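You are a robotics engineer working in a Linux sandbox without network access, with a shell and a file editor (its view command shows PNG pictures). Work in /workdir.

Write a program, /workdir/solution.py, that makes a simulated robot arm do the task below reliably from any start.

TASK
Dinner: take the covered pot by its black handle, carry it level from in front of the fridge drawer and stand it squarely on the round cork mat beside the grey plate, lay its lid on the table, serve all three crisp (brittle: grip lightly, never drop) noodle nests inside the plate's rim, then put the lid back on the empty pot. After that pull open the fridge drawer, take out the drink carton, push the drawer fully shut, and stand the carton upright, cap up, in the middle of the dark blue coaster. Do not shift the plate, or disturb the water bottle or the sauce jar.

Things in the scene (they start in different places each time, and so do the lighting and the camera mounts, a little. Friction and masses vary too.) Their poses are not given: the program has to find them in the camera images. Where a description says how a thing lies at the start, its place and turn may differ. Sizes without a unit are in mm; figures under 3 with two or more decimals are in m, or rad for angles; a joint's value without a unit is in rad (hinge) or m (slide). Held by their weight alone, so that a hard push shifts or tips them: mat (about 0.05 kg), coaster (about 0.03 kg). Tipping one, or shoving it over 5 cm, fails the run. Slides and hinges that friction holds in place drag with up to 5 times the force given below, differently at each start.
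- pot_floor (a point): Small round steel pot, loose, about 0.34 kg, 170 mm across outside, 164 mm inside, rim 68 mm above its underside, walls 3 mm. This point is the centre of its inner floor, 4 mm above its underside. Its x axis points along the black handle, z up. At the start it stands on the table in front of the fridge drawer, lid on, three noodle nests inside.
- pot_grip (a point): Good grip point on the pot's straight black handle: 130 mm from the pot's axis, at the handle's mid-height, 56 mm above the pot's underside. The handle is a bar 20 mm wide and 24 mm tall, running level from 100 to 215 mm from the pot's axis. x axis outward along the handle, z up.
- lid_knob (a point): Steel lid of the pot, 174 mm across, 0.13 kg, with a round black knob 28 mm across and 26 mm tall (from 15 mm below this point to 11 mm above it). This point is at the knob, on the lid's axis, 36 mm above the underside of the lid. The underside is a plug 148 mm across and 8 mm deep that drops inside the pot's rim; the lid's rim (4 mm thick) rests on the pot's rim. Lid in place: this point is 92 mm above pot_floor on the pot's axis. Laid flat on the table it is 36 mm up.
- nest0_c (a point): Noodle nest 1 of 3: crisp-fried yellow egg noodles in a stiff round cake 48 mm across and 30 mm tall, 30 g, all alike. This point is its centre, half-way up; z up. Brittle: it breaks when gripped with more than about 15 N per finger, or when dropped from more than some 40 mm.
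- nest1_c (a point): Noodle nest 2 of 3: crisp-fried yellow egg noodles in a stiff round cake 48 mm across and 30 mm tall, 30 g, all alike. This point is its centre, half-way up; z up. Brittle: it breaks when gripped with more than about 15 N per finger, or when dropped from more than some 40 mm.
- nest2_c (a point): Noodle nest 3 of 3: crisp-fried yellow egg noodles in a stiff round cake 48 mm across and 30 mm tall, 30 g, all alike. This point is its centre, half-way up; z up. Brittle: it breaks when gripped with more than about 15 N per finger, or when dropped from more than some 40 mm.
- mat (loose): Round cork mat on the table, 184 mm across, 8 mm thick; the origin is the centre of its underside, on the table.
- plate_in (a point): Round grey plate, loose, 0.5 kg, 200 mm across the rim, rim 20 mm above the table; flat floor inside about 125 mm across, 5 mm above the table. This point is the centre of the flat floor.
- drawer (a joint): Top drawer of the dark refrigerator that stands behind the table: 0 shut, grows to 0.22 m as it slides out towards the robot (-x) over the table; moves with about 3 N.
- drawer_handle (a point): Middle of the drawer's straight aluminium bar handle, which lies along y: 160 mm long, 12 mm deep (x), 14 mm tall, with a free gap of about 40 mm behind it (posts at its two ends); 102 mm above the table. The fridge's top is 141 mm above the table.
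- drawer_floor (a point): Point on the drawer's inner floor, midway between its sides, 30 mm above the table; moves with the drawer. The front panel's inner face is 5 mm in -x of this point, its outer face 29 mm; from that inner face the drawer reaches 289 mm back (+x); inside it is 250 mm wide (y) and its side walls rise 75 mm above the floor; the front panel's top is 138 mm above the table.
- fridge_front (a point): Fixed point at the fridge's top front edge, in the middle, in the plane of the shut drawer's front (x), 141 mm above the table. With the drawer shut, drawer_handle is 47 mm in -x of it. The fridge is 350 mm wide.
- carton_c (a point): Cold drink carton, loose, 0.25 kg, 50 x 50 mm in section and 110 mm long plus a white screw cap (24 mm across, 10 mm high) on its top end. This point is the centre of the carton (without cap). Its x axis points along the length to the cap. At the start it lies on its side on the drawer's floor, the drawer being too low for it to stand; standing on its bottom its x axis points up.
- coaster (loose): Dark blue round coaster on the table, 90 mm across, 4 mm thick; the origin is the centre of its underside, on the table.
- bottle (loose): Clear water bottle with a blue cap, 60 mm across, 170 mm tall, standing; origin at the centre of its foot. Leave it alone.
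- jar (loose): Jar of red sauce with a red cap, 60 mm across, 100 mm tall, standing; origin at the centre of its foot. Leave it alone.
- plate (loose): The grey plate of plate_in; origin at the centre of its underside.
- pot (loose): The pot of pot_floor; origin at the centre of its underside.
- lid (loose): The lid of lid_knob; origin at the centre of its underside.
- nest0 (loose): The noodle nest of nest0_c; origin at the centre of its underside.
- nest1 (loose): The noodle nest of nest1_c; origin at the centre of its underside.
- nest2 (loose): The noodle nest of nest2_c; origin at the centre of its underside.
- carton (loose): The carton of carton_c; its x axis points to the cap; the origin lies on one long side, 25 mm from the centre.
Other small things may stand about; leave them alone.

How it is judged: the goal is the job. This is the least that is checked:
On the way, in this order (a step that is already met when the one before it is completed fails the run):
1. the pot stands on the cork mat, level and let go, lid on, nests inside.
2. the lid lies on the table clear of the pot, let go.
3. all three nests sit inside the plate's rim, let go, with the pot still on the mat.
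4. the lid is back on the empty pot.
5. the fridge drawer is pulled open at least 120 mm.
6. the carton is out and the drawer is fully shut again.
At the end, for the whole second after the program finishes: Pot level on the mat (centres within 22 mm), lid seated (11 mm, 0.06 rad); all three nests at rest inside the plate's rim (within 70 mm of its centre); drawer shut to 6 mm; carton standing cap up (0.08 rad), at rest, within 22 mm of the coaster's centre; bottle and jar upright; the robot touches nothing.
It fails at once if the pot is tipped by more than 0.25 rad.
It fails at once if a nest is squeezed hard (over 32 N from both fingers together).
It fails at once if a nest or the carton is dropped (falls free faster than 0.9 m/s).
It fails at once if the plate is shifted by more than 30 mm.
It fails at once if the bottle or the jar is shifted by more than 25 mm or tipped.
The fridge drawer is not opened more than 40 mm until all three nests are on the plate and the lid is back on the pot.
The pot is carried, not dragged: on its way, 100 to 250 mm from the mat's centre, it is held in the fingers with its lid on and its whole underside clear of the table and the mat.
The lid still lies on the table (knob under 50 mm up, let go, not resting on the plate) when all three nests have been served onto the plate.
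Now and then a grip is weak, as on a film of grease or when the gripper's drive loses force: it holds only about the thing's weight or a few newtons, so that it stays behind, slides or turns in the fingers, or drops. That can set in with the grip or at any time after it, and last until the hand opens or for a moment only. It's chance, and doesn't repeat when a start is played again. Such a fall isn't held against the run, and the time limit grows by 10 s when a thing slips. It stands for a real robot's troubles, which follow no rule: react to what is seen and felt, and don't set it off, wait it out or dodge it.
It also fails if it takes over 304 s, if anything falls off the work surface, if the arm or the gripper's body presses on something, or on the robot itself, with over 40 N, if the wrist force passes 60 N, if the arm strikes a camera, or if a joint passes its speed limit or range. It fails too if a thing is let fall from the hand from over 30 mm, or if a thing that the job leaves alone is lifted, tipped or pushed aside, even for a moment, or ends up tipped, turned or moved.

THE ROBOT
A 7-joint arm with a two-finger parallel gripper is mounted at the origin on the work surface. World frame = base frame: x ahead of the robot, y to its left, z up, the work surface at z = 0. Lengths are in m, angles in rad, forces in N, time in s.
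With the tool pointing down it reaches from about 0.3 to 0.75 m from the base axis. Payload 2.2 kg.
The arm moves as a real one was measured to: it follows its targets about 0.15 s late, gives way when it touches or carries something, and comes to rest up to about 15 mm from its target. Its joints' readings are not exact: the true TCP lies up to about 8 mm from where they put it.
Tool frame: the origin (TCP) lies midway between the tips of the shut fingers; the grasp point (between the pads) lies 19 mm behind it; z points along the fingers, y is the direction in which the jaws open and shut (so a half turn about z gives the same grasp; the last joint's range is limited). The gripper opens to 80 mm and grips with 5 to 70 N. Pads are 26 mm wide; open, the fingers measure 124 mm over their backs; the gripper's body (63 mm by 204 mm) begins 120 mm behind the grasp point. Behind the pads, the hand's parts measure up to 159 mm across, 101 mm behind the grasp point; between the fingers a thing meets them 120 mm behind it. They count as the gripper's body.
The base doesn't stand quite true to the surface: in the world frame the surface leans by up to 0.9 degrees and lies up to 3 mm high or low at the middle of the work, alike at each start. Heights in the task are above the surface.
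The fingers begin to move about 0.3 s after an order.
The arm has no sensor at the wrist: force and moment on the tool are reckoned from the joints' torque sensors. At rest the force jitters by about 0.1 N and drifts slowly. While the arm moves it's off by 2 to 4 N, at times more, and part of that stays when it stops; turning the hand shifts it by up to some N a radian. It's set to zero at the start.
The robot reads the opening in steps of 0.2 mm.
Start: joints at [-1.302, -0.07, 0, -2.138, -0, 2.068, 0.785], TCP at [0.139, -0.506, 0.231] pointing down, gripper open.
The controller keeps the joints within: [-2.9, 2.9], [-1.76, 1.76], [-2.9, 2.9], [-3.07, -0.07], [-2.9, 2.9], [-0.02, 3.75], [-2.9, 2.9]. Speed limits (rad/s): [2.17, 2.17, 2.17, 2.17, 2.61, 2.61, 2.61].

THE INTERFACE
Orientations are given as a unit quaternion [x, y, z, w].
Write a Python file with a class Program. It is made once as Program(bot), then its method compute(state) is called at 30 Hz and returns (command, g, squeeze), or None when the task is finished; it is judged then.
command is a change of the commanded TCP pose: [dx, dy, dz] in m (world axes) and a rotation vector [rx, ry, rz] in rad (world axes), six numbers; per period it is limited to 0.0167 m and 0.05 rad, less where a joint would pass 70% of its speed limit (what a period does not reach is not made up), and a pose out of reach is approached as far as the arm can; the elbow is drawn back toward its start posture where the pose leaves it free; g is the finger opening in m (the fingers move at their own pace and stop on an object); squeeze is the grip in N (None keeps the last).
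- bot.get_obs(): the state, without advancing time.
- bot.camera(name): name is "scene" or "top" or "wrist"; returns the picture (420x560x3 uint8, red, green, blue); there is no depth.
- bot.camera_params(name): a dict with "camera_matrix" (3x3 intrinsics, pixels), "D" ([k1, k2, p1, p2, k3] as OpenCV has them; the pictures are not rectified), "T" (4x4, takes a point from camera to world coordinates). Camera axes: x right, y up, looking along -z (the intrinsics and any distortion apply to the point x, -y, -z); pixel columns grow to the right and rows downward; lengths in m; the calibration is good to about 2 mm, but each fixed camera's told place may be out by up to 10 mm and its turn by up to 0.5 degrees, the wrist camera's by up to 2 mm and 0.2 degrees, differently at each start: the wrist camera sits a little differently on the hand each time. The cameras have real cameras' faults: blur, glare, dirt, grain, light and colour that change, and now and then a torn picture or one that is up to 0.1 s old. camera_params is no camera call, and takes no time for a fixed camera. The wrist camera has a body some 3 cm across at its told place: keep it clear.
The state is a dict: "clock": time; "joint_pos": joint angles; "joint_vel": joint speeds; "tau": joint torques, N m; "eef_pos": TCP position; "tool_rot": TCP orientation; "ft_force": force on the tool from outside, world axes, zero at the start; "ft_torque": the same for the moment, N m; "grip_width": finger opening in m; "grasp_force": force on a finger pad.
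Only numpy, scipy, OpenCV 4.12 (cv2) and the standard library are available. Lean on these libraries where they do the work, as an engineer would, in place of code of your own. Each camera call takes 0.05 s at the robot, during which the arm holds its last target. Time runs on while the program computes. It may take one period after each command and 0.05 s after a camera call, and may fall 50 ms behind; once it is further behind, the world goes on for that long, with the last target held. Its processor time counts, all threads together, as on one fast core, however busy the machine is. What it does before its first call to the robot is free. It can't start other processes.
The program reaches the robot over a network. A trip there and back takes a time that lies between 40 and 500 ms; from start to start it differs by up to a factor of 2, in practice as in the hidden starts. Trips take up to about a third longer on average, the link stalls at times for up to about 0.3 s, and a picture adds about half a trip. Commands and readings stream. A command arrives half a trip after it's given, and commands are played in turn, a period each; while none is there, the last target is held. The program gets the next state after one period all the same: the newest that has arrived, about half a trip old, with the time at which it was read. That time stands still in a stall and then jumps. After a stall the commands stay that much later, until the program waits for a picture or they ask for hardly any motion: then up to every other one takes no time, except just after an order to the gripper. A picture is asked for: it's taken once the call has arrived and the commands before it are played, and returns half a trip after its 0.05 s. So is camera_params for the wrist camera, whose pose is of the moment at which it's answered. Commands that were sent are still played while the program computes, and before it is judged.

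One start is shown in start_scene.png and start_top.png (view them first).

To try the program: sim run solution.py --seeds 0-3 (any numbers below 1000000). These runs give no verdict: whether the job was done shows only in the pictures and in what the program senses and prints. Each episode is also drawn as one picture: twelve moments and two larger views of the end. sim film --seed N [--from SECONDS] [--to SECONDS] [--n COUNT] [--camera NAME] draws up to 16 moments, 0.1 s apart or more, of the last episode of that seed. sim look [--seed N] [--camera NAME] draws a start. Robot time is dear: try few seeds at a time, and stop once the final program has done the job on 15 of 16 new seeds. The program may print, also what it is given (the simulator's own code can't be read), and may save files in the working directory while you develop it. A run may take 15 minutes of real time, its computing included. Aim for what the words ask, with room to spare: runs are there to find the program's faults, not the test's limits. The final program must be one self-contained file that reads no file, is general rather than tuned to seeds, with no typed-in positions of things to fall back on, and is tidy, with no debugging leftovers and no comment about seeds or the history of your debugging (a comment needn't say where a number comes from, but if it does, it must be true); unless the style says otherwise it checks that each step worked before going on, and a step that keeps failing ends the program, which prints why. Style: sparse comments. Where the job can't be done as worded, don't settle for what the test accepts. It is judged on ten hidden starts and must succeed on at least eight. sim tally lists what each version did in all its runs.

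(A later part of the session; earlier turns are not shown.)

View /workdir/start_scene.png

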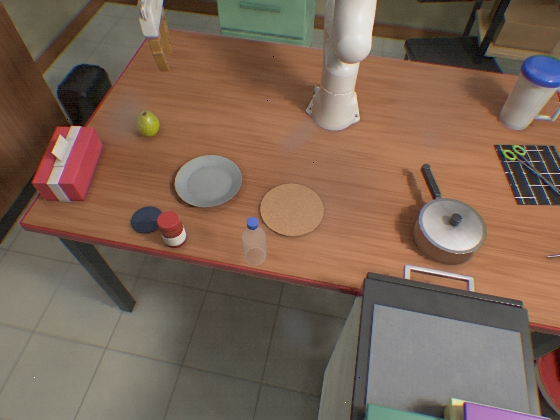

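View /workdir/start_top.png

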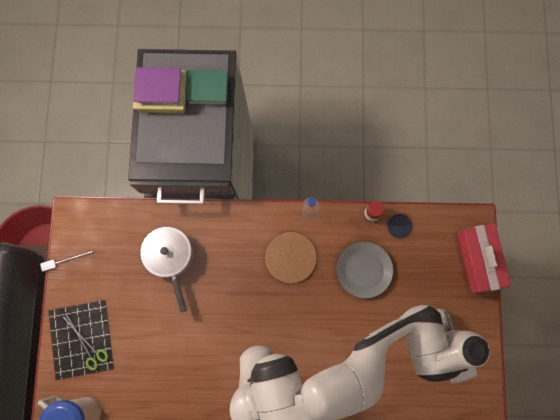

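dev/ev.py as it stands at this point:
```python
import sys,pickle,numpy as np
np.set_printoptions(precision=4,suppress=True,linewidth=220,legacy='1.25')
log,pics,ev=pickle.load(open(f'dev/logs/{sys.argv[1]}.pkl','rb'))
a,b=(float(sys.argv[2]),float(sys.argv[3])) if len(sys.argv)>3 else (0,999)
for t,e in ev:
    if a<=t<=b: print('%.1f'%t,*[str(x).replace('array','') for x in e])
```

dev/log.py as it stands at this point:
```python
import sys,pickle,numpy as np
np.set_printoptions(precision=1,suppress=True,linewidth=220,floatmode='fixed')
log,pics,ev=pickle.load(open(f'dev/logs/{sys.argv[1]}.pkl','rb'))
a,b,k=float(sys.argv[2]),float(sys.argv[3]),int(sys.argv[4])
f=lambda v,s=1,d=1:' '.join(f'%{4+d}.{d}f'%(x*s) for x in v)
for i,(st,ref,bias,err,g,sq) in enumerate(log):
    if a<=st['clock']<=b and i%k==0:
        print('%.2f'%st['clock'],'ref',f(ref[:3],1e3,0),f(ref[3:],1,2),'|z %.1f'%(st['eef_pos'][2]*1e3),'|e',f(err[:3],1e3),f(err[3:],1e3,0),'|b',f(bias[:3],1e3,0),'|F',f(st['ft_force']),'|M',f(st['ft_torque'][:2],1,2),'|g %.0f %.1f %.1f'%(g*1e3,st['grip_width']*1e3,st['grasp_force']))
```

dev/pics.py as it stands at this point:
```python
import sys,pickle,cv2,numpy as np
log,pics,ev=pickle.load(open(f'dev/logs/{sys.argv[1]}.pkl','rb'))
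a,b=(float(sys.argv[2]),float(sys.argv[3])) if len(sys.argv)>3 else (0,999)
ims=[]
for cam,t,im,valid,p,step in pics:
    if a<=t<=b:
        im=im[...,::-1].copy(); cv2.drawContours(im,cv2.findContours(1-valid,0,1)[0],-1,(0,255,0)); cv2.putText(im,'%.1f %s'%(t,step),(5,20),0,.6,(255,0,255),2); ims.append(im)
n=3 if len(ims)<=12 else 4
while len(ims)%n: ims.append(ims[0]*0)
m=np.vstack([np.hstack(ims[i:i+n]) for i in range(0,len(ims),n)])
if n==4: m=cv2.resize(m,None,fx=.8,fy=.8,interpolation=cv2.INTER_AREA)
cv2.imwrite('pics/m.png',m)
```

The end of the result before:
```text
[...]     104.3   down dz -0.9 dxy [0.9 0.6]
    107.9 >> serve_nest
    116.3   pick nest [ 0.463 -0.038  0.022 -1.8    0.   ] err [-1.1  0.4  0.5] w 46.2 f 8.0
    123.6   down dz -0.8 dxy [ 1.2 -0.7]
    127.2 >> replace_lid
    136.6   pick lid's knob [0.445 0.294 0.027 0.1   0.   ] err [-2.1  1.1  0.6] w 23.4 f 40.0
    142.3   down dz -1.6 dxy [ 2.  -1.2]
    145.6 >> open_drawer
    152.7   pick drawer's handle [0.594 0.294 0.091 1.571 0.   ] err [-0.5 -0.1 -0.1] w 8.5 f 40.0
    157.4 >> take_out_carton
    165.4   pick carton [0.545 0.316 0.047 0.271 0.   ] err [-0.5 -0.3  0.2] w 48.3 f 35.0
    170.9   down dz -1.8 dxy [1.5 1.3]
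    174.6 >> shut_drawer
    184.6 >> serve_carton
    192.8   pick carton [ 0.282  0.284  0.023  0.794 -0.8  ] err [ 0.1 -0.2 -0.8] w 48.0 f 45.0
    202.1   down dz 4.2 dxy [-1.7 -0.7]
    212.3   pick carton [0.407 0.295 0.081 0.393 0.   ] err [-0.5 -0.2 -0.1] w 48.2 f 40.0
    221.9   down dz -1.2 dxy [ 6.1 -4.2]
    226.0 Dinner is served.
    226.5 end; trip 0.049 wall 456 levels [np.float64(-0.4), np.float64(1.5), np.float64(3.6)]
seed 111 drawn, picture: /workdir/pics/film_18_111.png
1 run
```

```bash
cd /workdir; python3 dev/ev.py 9814 60 242 | cut -c1-230; python3 dev/log.py 9814 66 68 4; python3 dev/log.py 9814 238.5 241 4; python3 dev/pics.py 9814 20 175; cp pics/m.png pics/a.png; python3 dev/pics.py 9814 220 252; cp pics/m.png pics/b.png;  python3 dev/pics.py 29405 70 90; cp pics/m.png pics/c.png; python3 dev/pics.py 29405 198 222; python3 -c "
import cv2,numpy as np
cv2.imwrite('pics/b.png',np.vstack([cv2.imread('pics/'+f+'.png') for f in 'bcm']))"
```

View /workdir/pics/a.png

View /workdir/pics/b.png

```text
61.9 find_lid 10 (([0.4492, 0.3021, 0.0168]), 0.05) (([0.4514, 0.299 , 0.0168]), 0.975)
61.9 >> serve_nest
64.6 find_circle 11 (([0.4537, 0.0188, 0.0788]), 0.0845, 0.025) (([0.4547, 0.012 , 0.0794]), 0.7833333333333333)
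64.6 find_nests 11 (([0.4547, 0.0119, 0.0147]), 0.068) [([0.4607, 0.0215, 0.0147]), ([0.5051, 0.0371, 0.0147]), ([0.4403, 0.0635, 0.0147])]
67.6 serve_nest: the fingers met something on the way in
69.8 find_circle 12 (([0.4547, 0.0119, 0.0787]), 0.0845, 0.025) (([0.4559, 0.0111, 0.0799]), 0.7)
69.8 find_nests 12 (([0.4558, 0.0113, 0.0147]), 0.068) [([0.4606, 0.0185, 0.0147]), ([0.5098, 0.0185, 0.0147]), ([0.4414, 0.0617, 0.0147])]
74.4   pick nest [ 0.461  0.018  0.024 -0.6    0.   ] err [-0.6 -0.  -0.7] w 46.1 f 8.0
74.4   FAULT armed ('serve_nest', 1, 2.0, 'drop')
77.5 serve_nest: the nest slipped out
82.5 find_circle 13 (([ 0.346 , -0.3701,  0.0198]), 0.1, 0.03) (([ 0.3462, -0.3679,  0.0191]), 0.8833333333333333)
82.5 find_nests 13 (([ 0.3464, -0.368 ,  0.0048]), 0.085) []
84.2 find_circle 14 (([ 0.3464, -0.368 ,  0.0198]), 0.1, 0.03) (([ 0.347 , -0.3688,  0.0188]), 0.875)
84.2 find_nests 14 (([ 0.3471, -0.369 ,  0.0048]), 0.085) []
87.9 find_circle 15 (([0.4558, 0.0113, 0.0787]), 0.0845, 0.025) (([0.4535, 0.0137, 0.0796]), 0.6833333333333333)
87.9 find_nests 15 (([0.4534, 0.0138, 0.0147]), 0.068) [([0.439 , 0.0642, 0.0147]), ([0.5098, 0.0066, 0.0147])]
92.1 serve_nest: the fingers met something on the way in
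94.6 find_circle 16 (([0.4534, 0.0138, 0.0787]), 0.0845, 0.025) (([0.4582, 0.0171, 0.0808]), 0.65)
94.6 find_nests 16 (([0.4582, 0.0177, 0.0148]), 0.068) [([0.5122, 0.0081, 0.0148]), ([0.4426, 0.0645, 0.0148])]
98.7   pick nest [ 0.443  0.064  0.024 -1.2    0.   ] err [-0.1 -0.9  2. ] w 45.9 f 8.0
106.5   down dz -2.9 dxy [ 0.7 -1.2]
110.6 find_circle 17 (([ 0.3471, -0.369 ,  0.0198]), 0.1, 0.03) (([ 0.3462, -0.3692,  0.0191]), 0.8833333333333333)
110.6 find_nests 17 (([ 0.3462, -0.3694,  0.0048]), 0.085) [([ 0.3112, -0.372 ,  0.0048])]
112.2 find_circle 18 (([ 0.3462, -0.3694,  0.0198]), 0.1, 0.03) (([ 0.3453, -0.3688,  0.0198]), 0.825)
112.2 find_nests 18 (([ 0.3453, -0.3688,  0.0048]), 0.085) [([ 0.3115, -0.369 ,  0.0048])]
112.2 >> serve_nest
115.3 find_circle 19 (([0.4582, 0.0177, 0.0788]), 0.0845, 0.025) (([0.4592, 0.0181, 0.0794]), 0.7333333333333333)
115.3 find_nests 19 (([0.4592, 0.0181, 0.0148]), 0.068) [([0.5156, 0.0109, 0.0148])]
118.5 serve_nest: the fingers met something on the way in
120.9 find_circle 20 (([0.4592, 0.0181, 0.0788]), 0.0845, 0.025) (([0.4765, 0.0128, 0.0797]), 0.6083333333333333)
120.9 find_nests 20 (([0.4765, 0.0129, 0.0148]), 0.068) [([0.5317, 0.0033, 0.0148])]
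125.2   pick nest [ 0.532  0.003  0.024 -0.4    0.   ] err [-0.7  0.9  2.5] w 46.4 f 8.0
133.2   down dz -3.1 dxy [ 0.7 -1. ]
136.8 find_circle 21 (([ 0.3453, -0.3688,  0.0198]), 0.1, 0.03) (([ 0.3463, -0.3706,  0.0193]), 0.7833333333333333)
136.8 find_nests 21 (([ 0.3463, -0.3707,  0.0048]), 0.085) [([ 0.3653, -0.4105,  0.0048]), ([ 0.3113, -0.3721,  0.0048])]
138.4 find_circle 22 (([ 0.3463, -0.3707,  0.0198]), 0.1, 0.03) (([ 0.3463, -0.3681,  0.019 ]), 0.8833333333333333)
138.4 find_nests 22 (([ 0.3465, -0.3681,  0.0048]), 0.085) [([ 0.3679, -0.4067,  0.0048]), ([ 0.3139, -0.3695,  0.0048])]
138.4 >> serve_nest
141.7 find_circle 23 (([0.4765, 0.0129, 0.0788]), 0.0845, 0.025) (([0.4967, 0.0141, 0.0797]), 0.6833333333333333)
141.7 find_nests 23 (([0.4966, 0.0141, 0.0148]), 0.068) []
145.0 find_circle 24 (([ 0.3465, -0.3681,  0.0198]), 0.1, 0.03) (([ 0.3478, -0.3692,  0.0195]), 0.9333333333333333)
145.0 find_nests 24 (([ 0.3478, -0.3692,  0.0048]), 0.085) [([ 0.368 , -0.4078,  0.0048]), ([ 0.314 , -0.3694,  0.0048])]
147.1 find_circle 25 (([ 0.3478, -0.3692,  0.0198]), 0.1, 0.03) (([ 0.3483, -0.369 ,  0.0185]), 0.9)
147.1 find_nests 25 (([ 0.3485, -0.3692,  0.0048]), 0.085) [([ 0.3699, -0.409 ,  0.0048]), ([ 0.3147, -0.3706,  0.0048])]
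150.5 find_nests 26 (([ 0.4226, -0.1775,  0.0013]), 0.2, 0.78) [([ 0.4246, -0.1655,  0.0013])]
152.8 find_nests 27 (([ 0.4246, -0.1655,  0.0014]), 0.03) []
155.1 find_nests 28 (([ 0.3026, -0.1775,  0.0011]), 0.2, 0.78) [([ 0.3066, -0.3715,  0.0011])]
157.8 find_nests 29 (([ 0.5426, -0.1775,  0.0015]), 0.2, 0.78) [([ 0.4266, -0.1575,  0.0015])]
160.1 find_nests 30 (([ 0.4266, -0.1575,  0.0015]), 0.03) []
160.1 serve_nest: a nest is missing
163.2 find_circle 31 (([0.4966, 0.0141, 0.0788]), 0.0845, 0.025) (([0.498 , 0.0142, 0.079 ]), 0.85)
163.2 find_nests 31 (([0.4979, 0.0142, 0.0148]), 0.068) []
166.5 find_circle 32 (([ 0.3485, -0.3692,  0.0198]), 0.1, 0.03) (([ 0.3484, -0.3691,  0.0185]), 0.8833333333333333)
166.5 find_nests 32 (([ 0.3486, -0.3693,  0.0048]), 0.085) [([ 0.37  , -0.4091,  0.0048]), ([ 0.3148, -0.3707,  0.0048])]
168.2 find_circle 33 (([ 0.3486, -0.3693,  0.0198]), 0.1, 0.03) (([ 0.3467, -0.3685,  0.0194]), 0.9)
168.2 find_nests 33 (([ 0.3468, -0.3684,  0.0048]), 0.085) [([ 0.3682, -0.4058,  0.0048]), ([ 0.3142, -0.3674,  0.0048])]
170.6 find_nests 34 (([ 0.4224, -0.1771,  0.0013]), 0.2, 0.78) [([ 0.4244, -0.1671,  0.0013])]
173.3 find_nests 35 (([ 0.4244, -0.1671,  0.0014]), 0.03) [([ 0.4252, -0.1627,  0.0014])]
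176.9   pick nest [ 0.425 -0.163  0.01   0.8    0.   ] err [-1.9  0.7 -1.5] w 46.1 f 8.0
182.4   down dz 1.6 dxy [0.8 1. ]
186.6 find_circle 36 (([ 0.3468, -0.3684,  0.0198]), 0.1, 0.03) (([ 0.3478, -0.368 ,  0.0186]), 0.8833333333333333)
186.6 find_nests 36 (([ 0.3481, -0.368 ,  0.0048]), 0.085) [([ 0.3707, -0.4066,  0.0048]), ([ 0.3731, -0.3526,  0.0048]), ([ 0.3155, -0.3694,  0.0048])]
186.6 >> replace_lid
190.0 find_circle 37 (([0.4979, 0.0142, 0.0788]), 0.0845, 0.025) (([0.5027, 0.0218, 0.0796]), 0.7166666666666667)
190.0 find_nests 37 (([0.5026, 0.0218, 0.0149]), 0.068) []
192.9 find_lid 38 (([0.4514, 0.299 , 0.0168]), 0.05) (([0.4513, 0.2992, 0.0166]), 0.9416666666666667)
197.9   pick lid's knob [0.451 0.299 0.029 0.1   0.   ] err [-0.5 -0.7  0.5] w 23.4 f 40.0
203.4   down dz -1.0 dxy [1.  0.3]
206.8 find_lid 39 (([0.5026, 0.0218, 0.0829]), 0.05) (([0.5021, 0.0188, 0.0823]), 0.8333333333333334)
206.8 >> open_drawer
210.3 find_bar 40 (([0.6092, 0.3021, 0.1121]), (0.03, 0.04), 0.001) (([0.6002, 0.3001, 0.1121]), 0.9751524329185486)
214.0   pick drawer's handle [0.597 0.3   0.093 1.571 0.   ] err [ 1.4 -0.1  0.5] w 8.5 f 40.0
218.6 >> take_out_carton
222.1 find_standing_carton 41 (([0.5478, 0.3001, 0.035 ]), 0.14) (([0.575 , 0.2981, 0.035 ]), 1.4922565104551517, 0.13839736580848694)
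222.1 find_lying_carton 41 (([0.5478, 0.3001, 0.035 ]), 0.14) (([0.547 , 0.3035, 0.035 ]), -0.07853981633974483, 0.7233483195304871)
227.2   pick carton [ 0.547  0.303  0.049 -0.079  0.   ] err [-0.4 -0.9  0. ] w 48.3 f 35.0
227.2   FAULT armed ('take_out_carton', 1, 1.0, 'drop')
229.3 take_out_carton: the carton slipped out
233.8 find_standing_carton 42 (([0.5478, 0.3001, 0.035 ]), 0.14) (([0.561 , 0.4373, 0.035 ]), -0.026179938779914945, 5.142763927386274e-13)
233.8 find_lying_carton 42 (([0.5478, 0.3001, 0.035 ]), 0.14) (([0.5296, 0.2393, 0.035 ]), 5.113814708343386, 0.750666618347168)
235.8 find_standing_carton 43 (([0.5296, 0.2393, 0.035 ]), 0.03) (([0.5268, 0.2481, 0.035 ]), 0.39269908169872414, 1.2844526726172418e-16)
235.8 find_lying_carton 43 (([0.5296, 0.2393, 0.035 ]), 0.03) (([0.5308, 0.2387, 0.035 ]), 5.113814708343386, 0.7753233909606934)
241.0 take_out_carton: the fingers met something on the way in
66.05 ref  461   22   56  -0.40   0.00 |z 59.2 |e   1.6   1.7  -2.8    1   -9  -16 |b    8    3    4 |F  -0.7  -1.3  -0.1 |M  -0.00   0.14 |g 61 61.0 0.0
66.18 ref  461   22   55  -0.40   0.00 |z 56.5 |e  -0.4   1.2  -0.8    1   -4  -10 |b    8    3    4 |F  -0.3  -1.2   1.7 |M  -0.04   0.23 |g 61 61.0 0.0
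66.32 ref  461   22   52  -0.40   0.00 |z 57.3 |e  -2.1   0.7  -1.5    0    0   -5 |b    7    4    3 |F  -0.6  -1.8   1.4 |M   0.00   0.17 |g 61 61.0 0.0
66.45 ref  461   22   48  -0.40   0.00 |z 57.4 |e  -2.4   0.2  -2.5    0    1   -1 |b    7    4    3 |F  -0.0  -1.4   0.7 |M   0.02   0.13 |g 61 61.0 0.0
66.58 ref  461   22   42  -0.40   0.00 |z 56.7 |e  -1.9  -0.1  -5.3   -0    1    1 |b    6    4    2 |F   0.1  -1.1   1.4 |M  -0.00   0.16 |g 61 61.0 0.0
66.72 ref  461   22   35  -0.40   0.00 |z 52.6 |e  -0.2  -0.1  -6.4   -1    1    2 |b    6    4    2 |F  -0.0  -1.5   0.5 |M   0.04   0.08 |g 61 61.0 0.0
66.85 ref  461   22   30  -0.40   0.00 |z 45.7 |e   1.2  -0.0  -5.7   -0    1    3 |b    6    4    2 |F   2.0  -3.1   1.5 |M   0.12   0.19 |g 61 61.0 0.7
66.98 ref  461   22   27  -0.40   0.00 |z 41.1 |e  -0.2  -0.2  -7.2   -1    5    4 |b    6    4    2 |F  -0.5  -3.4   6.9 |M   0.26   0.46 |g 61 61.0 3.7
67.12 ref  461   22   32  -0.40   0.00 |z 38.7 |e   0.2  -0.3 -10.2   -1    4    5 |b    6    4    1 |F   0.1  -3.2   1.9 |M   0.13   0.48 |g 61 61.0 0.6
67.25 ref  461   22   40  -0.40   0.00 |z 32.0 |e   1.8  -0.1  -4.7   -0    0    5 |b    6    4   -1 |F  -0.4  -1.7   0.4 |M   0.01   0.17 |g 61 61.0 0.0
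67.38 ref  461   22   49  -0.40   0.00 |z 31.5 |e   0.7  -0.1   1.9   -0    2    5 |b    7    4   -1 |F  -0.3  -1.0   0.4 |M   0.02   0.29 |g 61 61.0 0.1
67.52 ref  461   22   55  -0.40   0.00 |z 35.3 |e  -4.6  -0.5   7.2   -1   12    5 |b    6    4   -1 |F   0.2  -1.6   0.5 |M   0.02   0.23 |g 61 61.0 0.1
67.65 ref  461   22   59  -0.40   0.00 |z 42.7 |e -10.3  -0.8   8.3   -3   27    5 |b    3    4   -1 |F   0.8  -0.1   0.2 |M   0.02   0.04 |g 61 61.0 0.0
67.78 ref  461   22   78  -0.40   0.00 |z 49.1 |e -10.5  -1.0   6.4   -4   29    5 |b   -1    3   -0 |F  -0.5  -1.0   0.7 |M   0.01   0.09 |g 61 61.0 0.0
67.92 ref  461   22  110  -0.40   0.00 |z 54.6 |e  -7.7  -1.0   7.2   -4   21    6 |b   -4    3   -0 |F  -0.0  -1.4   0.1 |M  -0.02   0.30 |g 61 61.0 0.0
238.59 ref  531  239   94  -1.17   0.00 |z 96.2 |e  -4.2  -0.6  -2.2    7    2   -2 |b    2    8    3 |F  -1.5  -1.0   0.0 |M   0.09  -0.08 |g 74 74.1 0.0
238.72 ref  531  239   94  -1.17   0.00 |z 94.8 |e  -3.1  -0.9  -0.9    5    1   -1 |b    1    7    3 |F  -1.5  -0.8   1.1 |M   0.14   0.06 |g 74 74.1 0.0
238.86 ref  531  239   94  -1.17   0.00 |z 93.2 |e  -1.8  -1.0   0.8    4    0   -0 |b    0    7    3 |F  -1.7  -0.8   1.1 |M   0.15   0.10 |g 74 74.1 0.0
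238.99 ref  531  239   92  -1.17   0.00 |z 92.2 |e  -1.1  -1.1   1.7    3    0    0 |b   -0    7    3 |F  -1.0  -1.3   1.4 |M   0.18   0.15 |g 74 74.1 0.0
239.12 ref  531  239   88  -1.17   0.00 |z 92.1 |e  -0.5  -0.9   1.5    2    1    1 |b   -0    7    4 |F  -0.5  -0.7   1.5 |M   0.15   0.15 |g 74 74.1 0.0
239.26 ref  531  239   83  -1.17   0.00 |z 91.1 |e   0.3  -0.7   0.2    2    1    1 |b   -0    6    4 |F  -0.9  -1.2   1.9 |M   0.18   0.18 |g 74 74.1 0.0
239.39 ref  531  239   77  -1.17   0.00 |z 88.6 |e   1.7  -0.0  -1.5    1    1    1 |b   -0    6    4 |F  -1.1  -1.0   1.1 |M   0.15   0.09 |g 74 74.1 0.0
239.53 ref  531  239   70  -1.17   0.00 |z 85.3 |e   3.4   0.8  -3.7    1    2    2 |b    1    6    4 |F  -0.9  -1.4   1.7 |M   0.17   0.03 |g 74 73.9 0.3
239.66 ref  531  239   64  -1.17   0.00 |z 82.6 |e   3.2   0.7  -7.4   -1    7    2 |b    2    7    3 |F  -0.6  -2.5   3.1 |M   0.12  -0.15 |g 74 73.9 0.9
239.79 ref  531  239   58  -1.17   0.00 |z 77.9 |e   2.1   0.3  -9.3   -2   10    2 |b    3    7    3 |F   1.2  -1.8   3.8 |M   0.05  -0.19 |g 74 73.9 1.3
239.93 ref  531  239   53  -1.17   0.00 |z 71.6 |e   0.8   0.2  -9.5   -3   12    2 |b    3    7    3 |F   2.9  -0.6   4.6 |M  -0.01  -0.30 |g 74 73.9 2.2
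240.06 ref  531  239   50  -1.17   0.00 |z 68.1 |e  -0.6   0.3 -11.6   -4   13    4 |b    3    7    2 |F   4.1  -0.9   6.3 |M  -0.12  -0.34 |g 74 73.9 3.0
240.19 ref  531  239   50  -1.17   0.00 |z 66.0 |e  -1.2   0.5 -14.0   -4   12    5 |b    3    7    1 |F   2.3  -1.1   8.6 |M  -0.17  -0.26 |g 74 73.9 3.9
240.32 ref  531  239   57  -1.17   0.00 |z 64.3 |e  -1.7   0.6 -14.9   -3   11    6 |b    2    7   -3 |F   1.8  -1.2   9.3 |M  -0.28  -0.17 |g 74 73.9 4.2
240.46 ref  531  239   67  -1.17   0.00 |z 63.9 |e  -2.3   0.5 -12.7   -3   10    7 |b    2    7   -6 |F   1.1  -1.2   8.2 |M  -0.33  -0.04 |g 74 73.9 3.6
240.59 ref  531  239   78  -1.17   0.00 |z 64.3 |e  -2.8   0.3  -5.4   -4   11    7 |b    1    7   -6 |F   0.2  -1.1   5.3 |M  -0.38  -0.09 |g 74 73.9 2.5
240.72 ref  531  239   88  -1.17   0.00 |z 65.7 |e  -4.4  -0.5   4.2   -5   14    7 |b   -0    7   -6 |F   0.4  -1.1   0.5 |M  -0.23  -0.11 |g 74 73.9 0.6
240.86 ref  531  239   94  -1.17   0.00 |z 69.0 |e  -5.9  -2.4  12.1   -7   15    6 |b   -2    7   -6 |F  -1.3  -1.5  -0.4 |M   0.08  -0.03 |g 74 73.9 0.0
240.99 ref  531  239   97  -1.17   0.00 |z 77.1 |e  -5.7  -3.9  13.0   -7   11    5 |b   -4    5   -6 |F  -1.1  -0.3   1.8 |M   0.16   0.17 |g 74 73.9 0.0
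```

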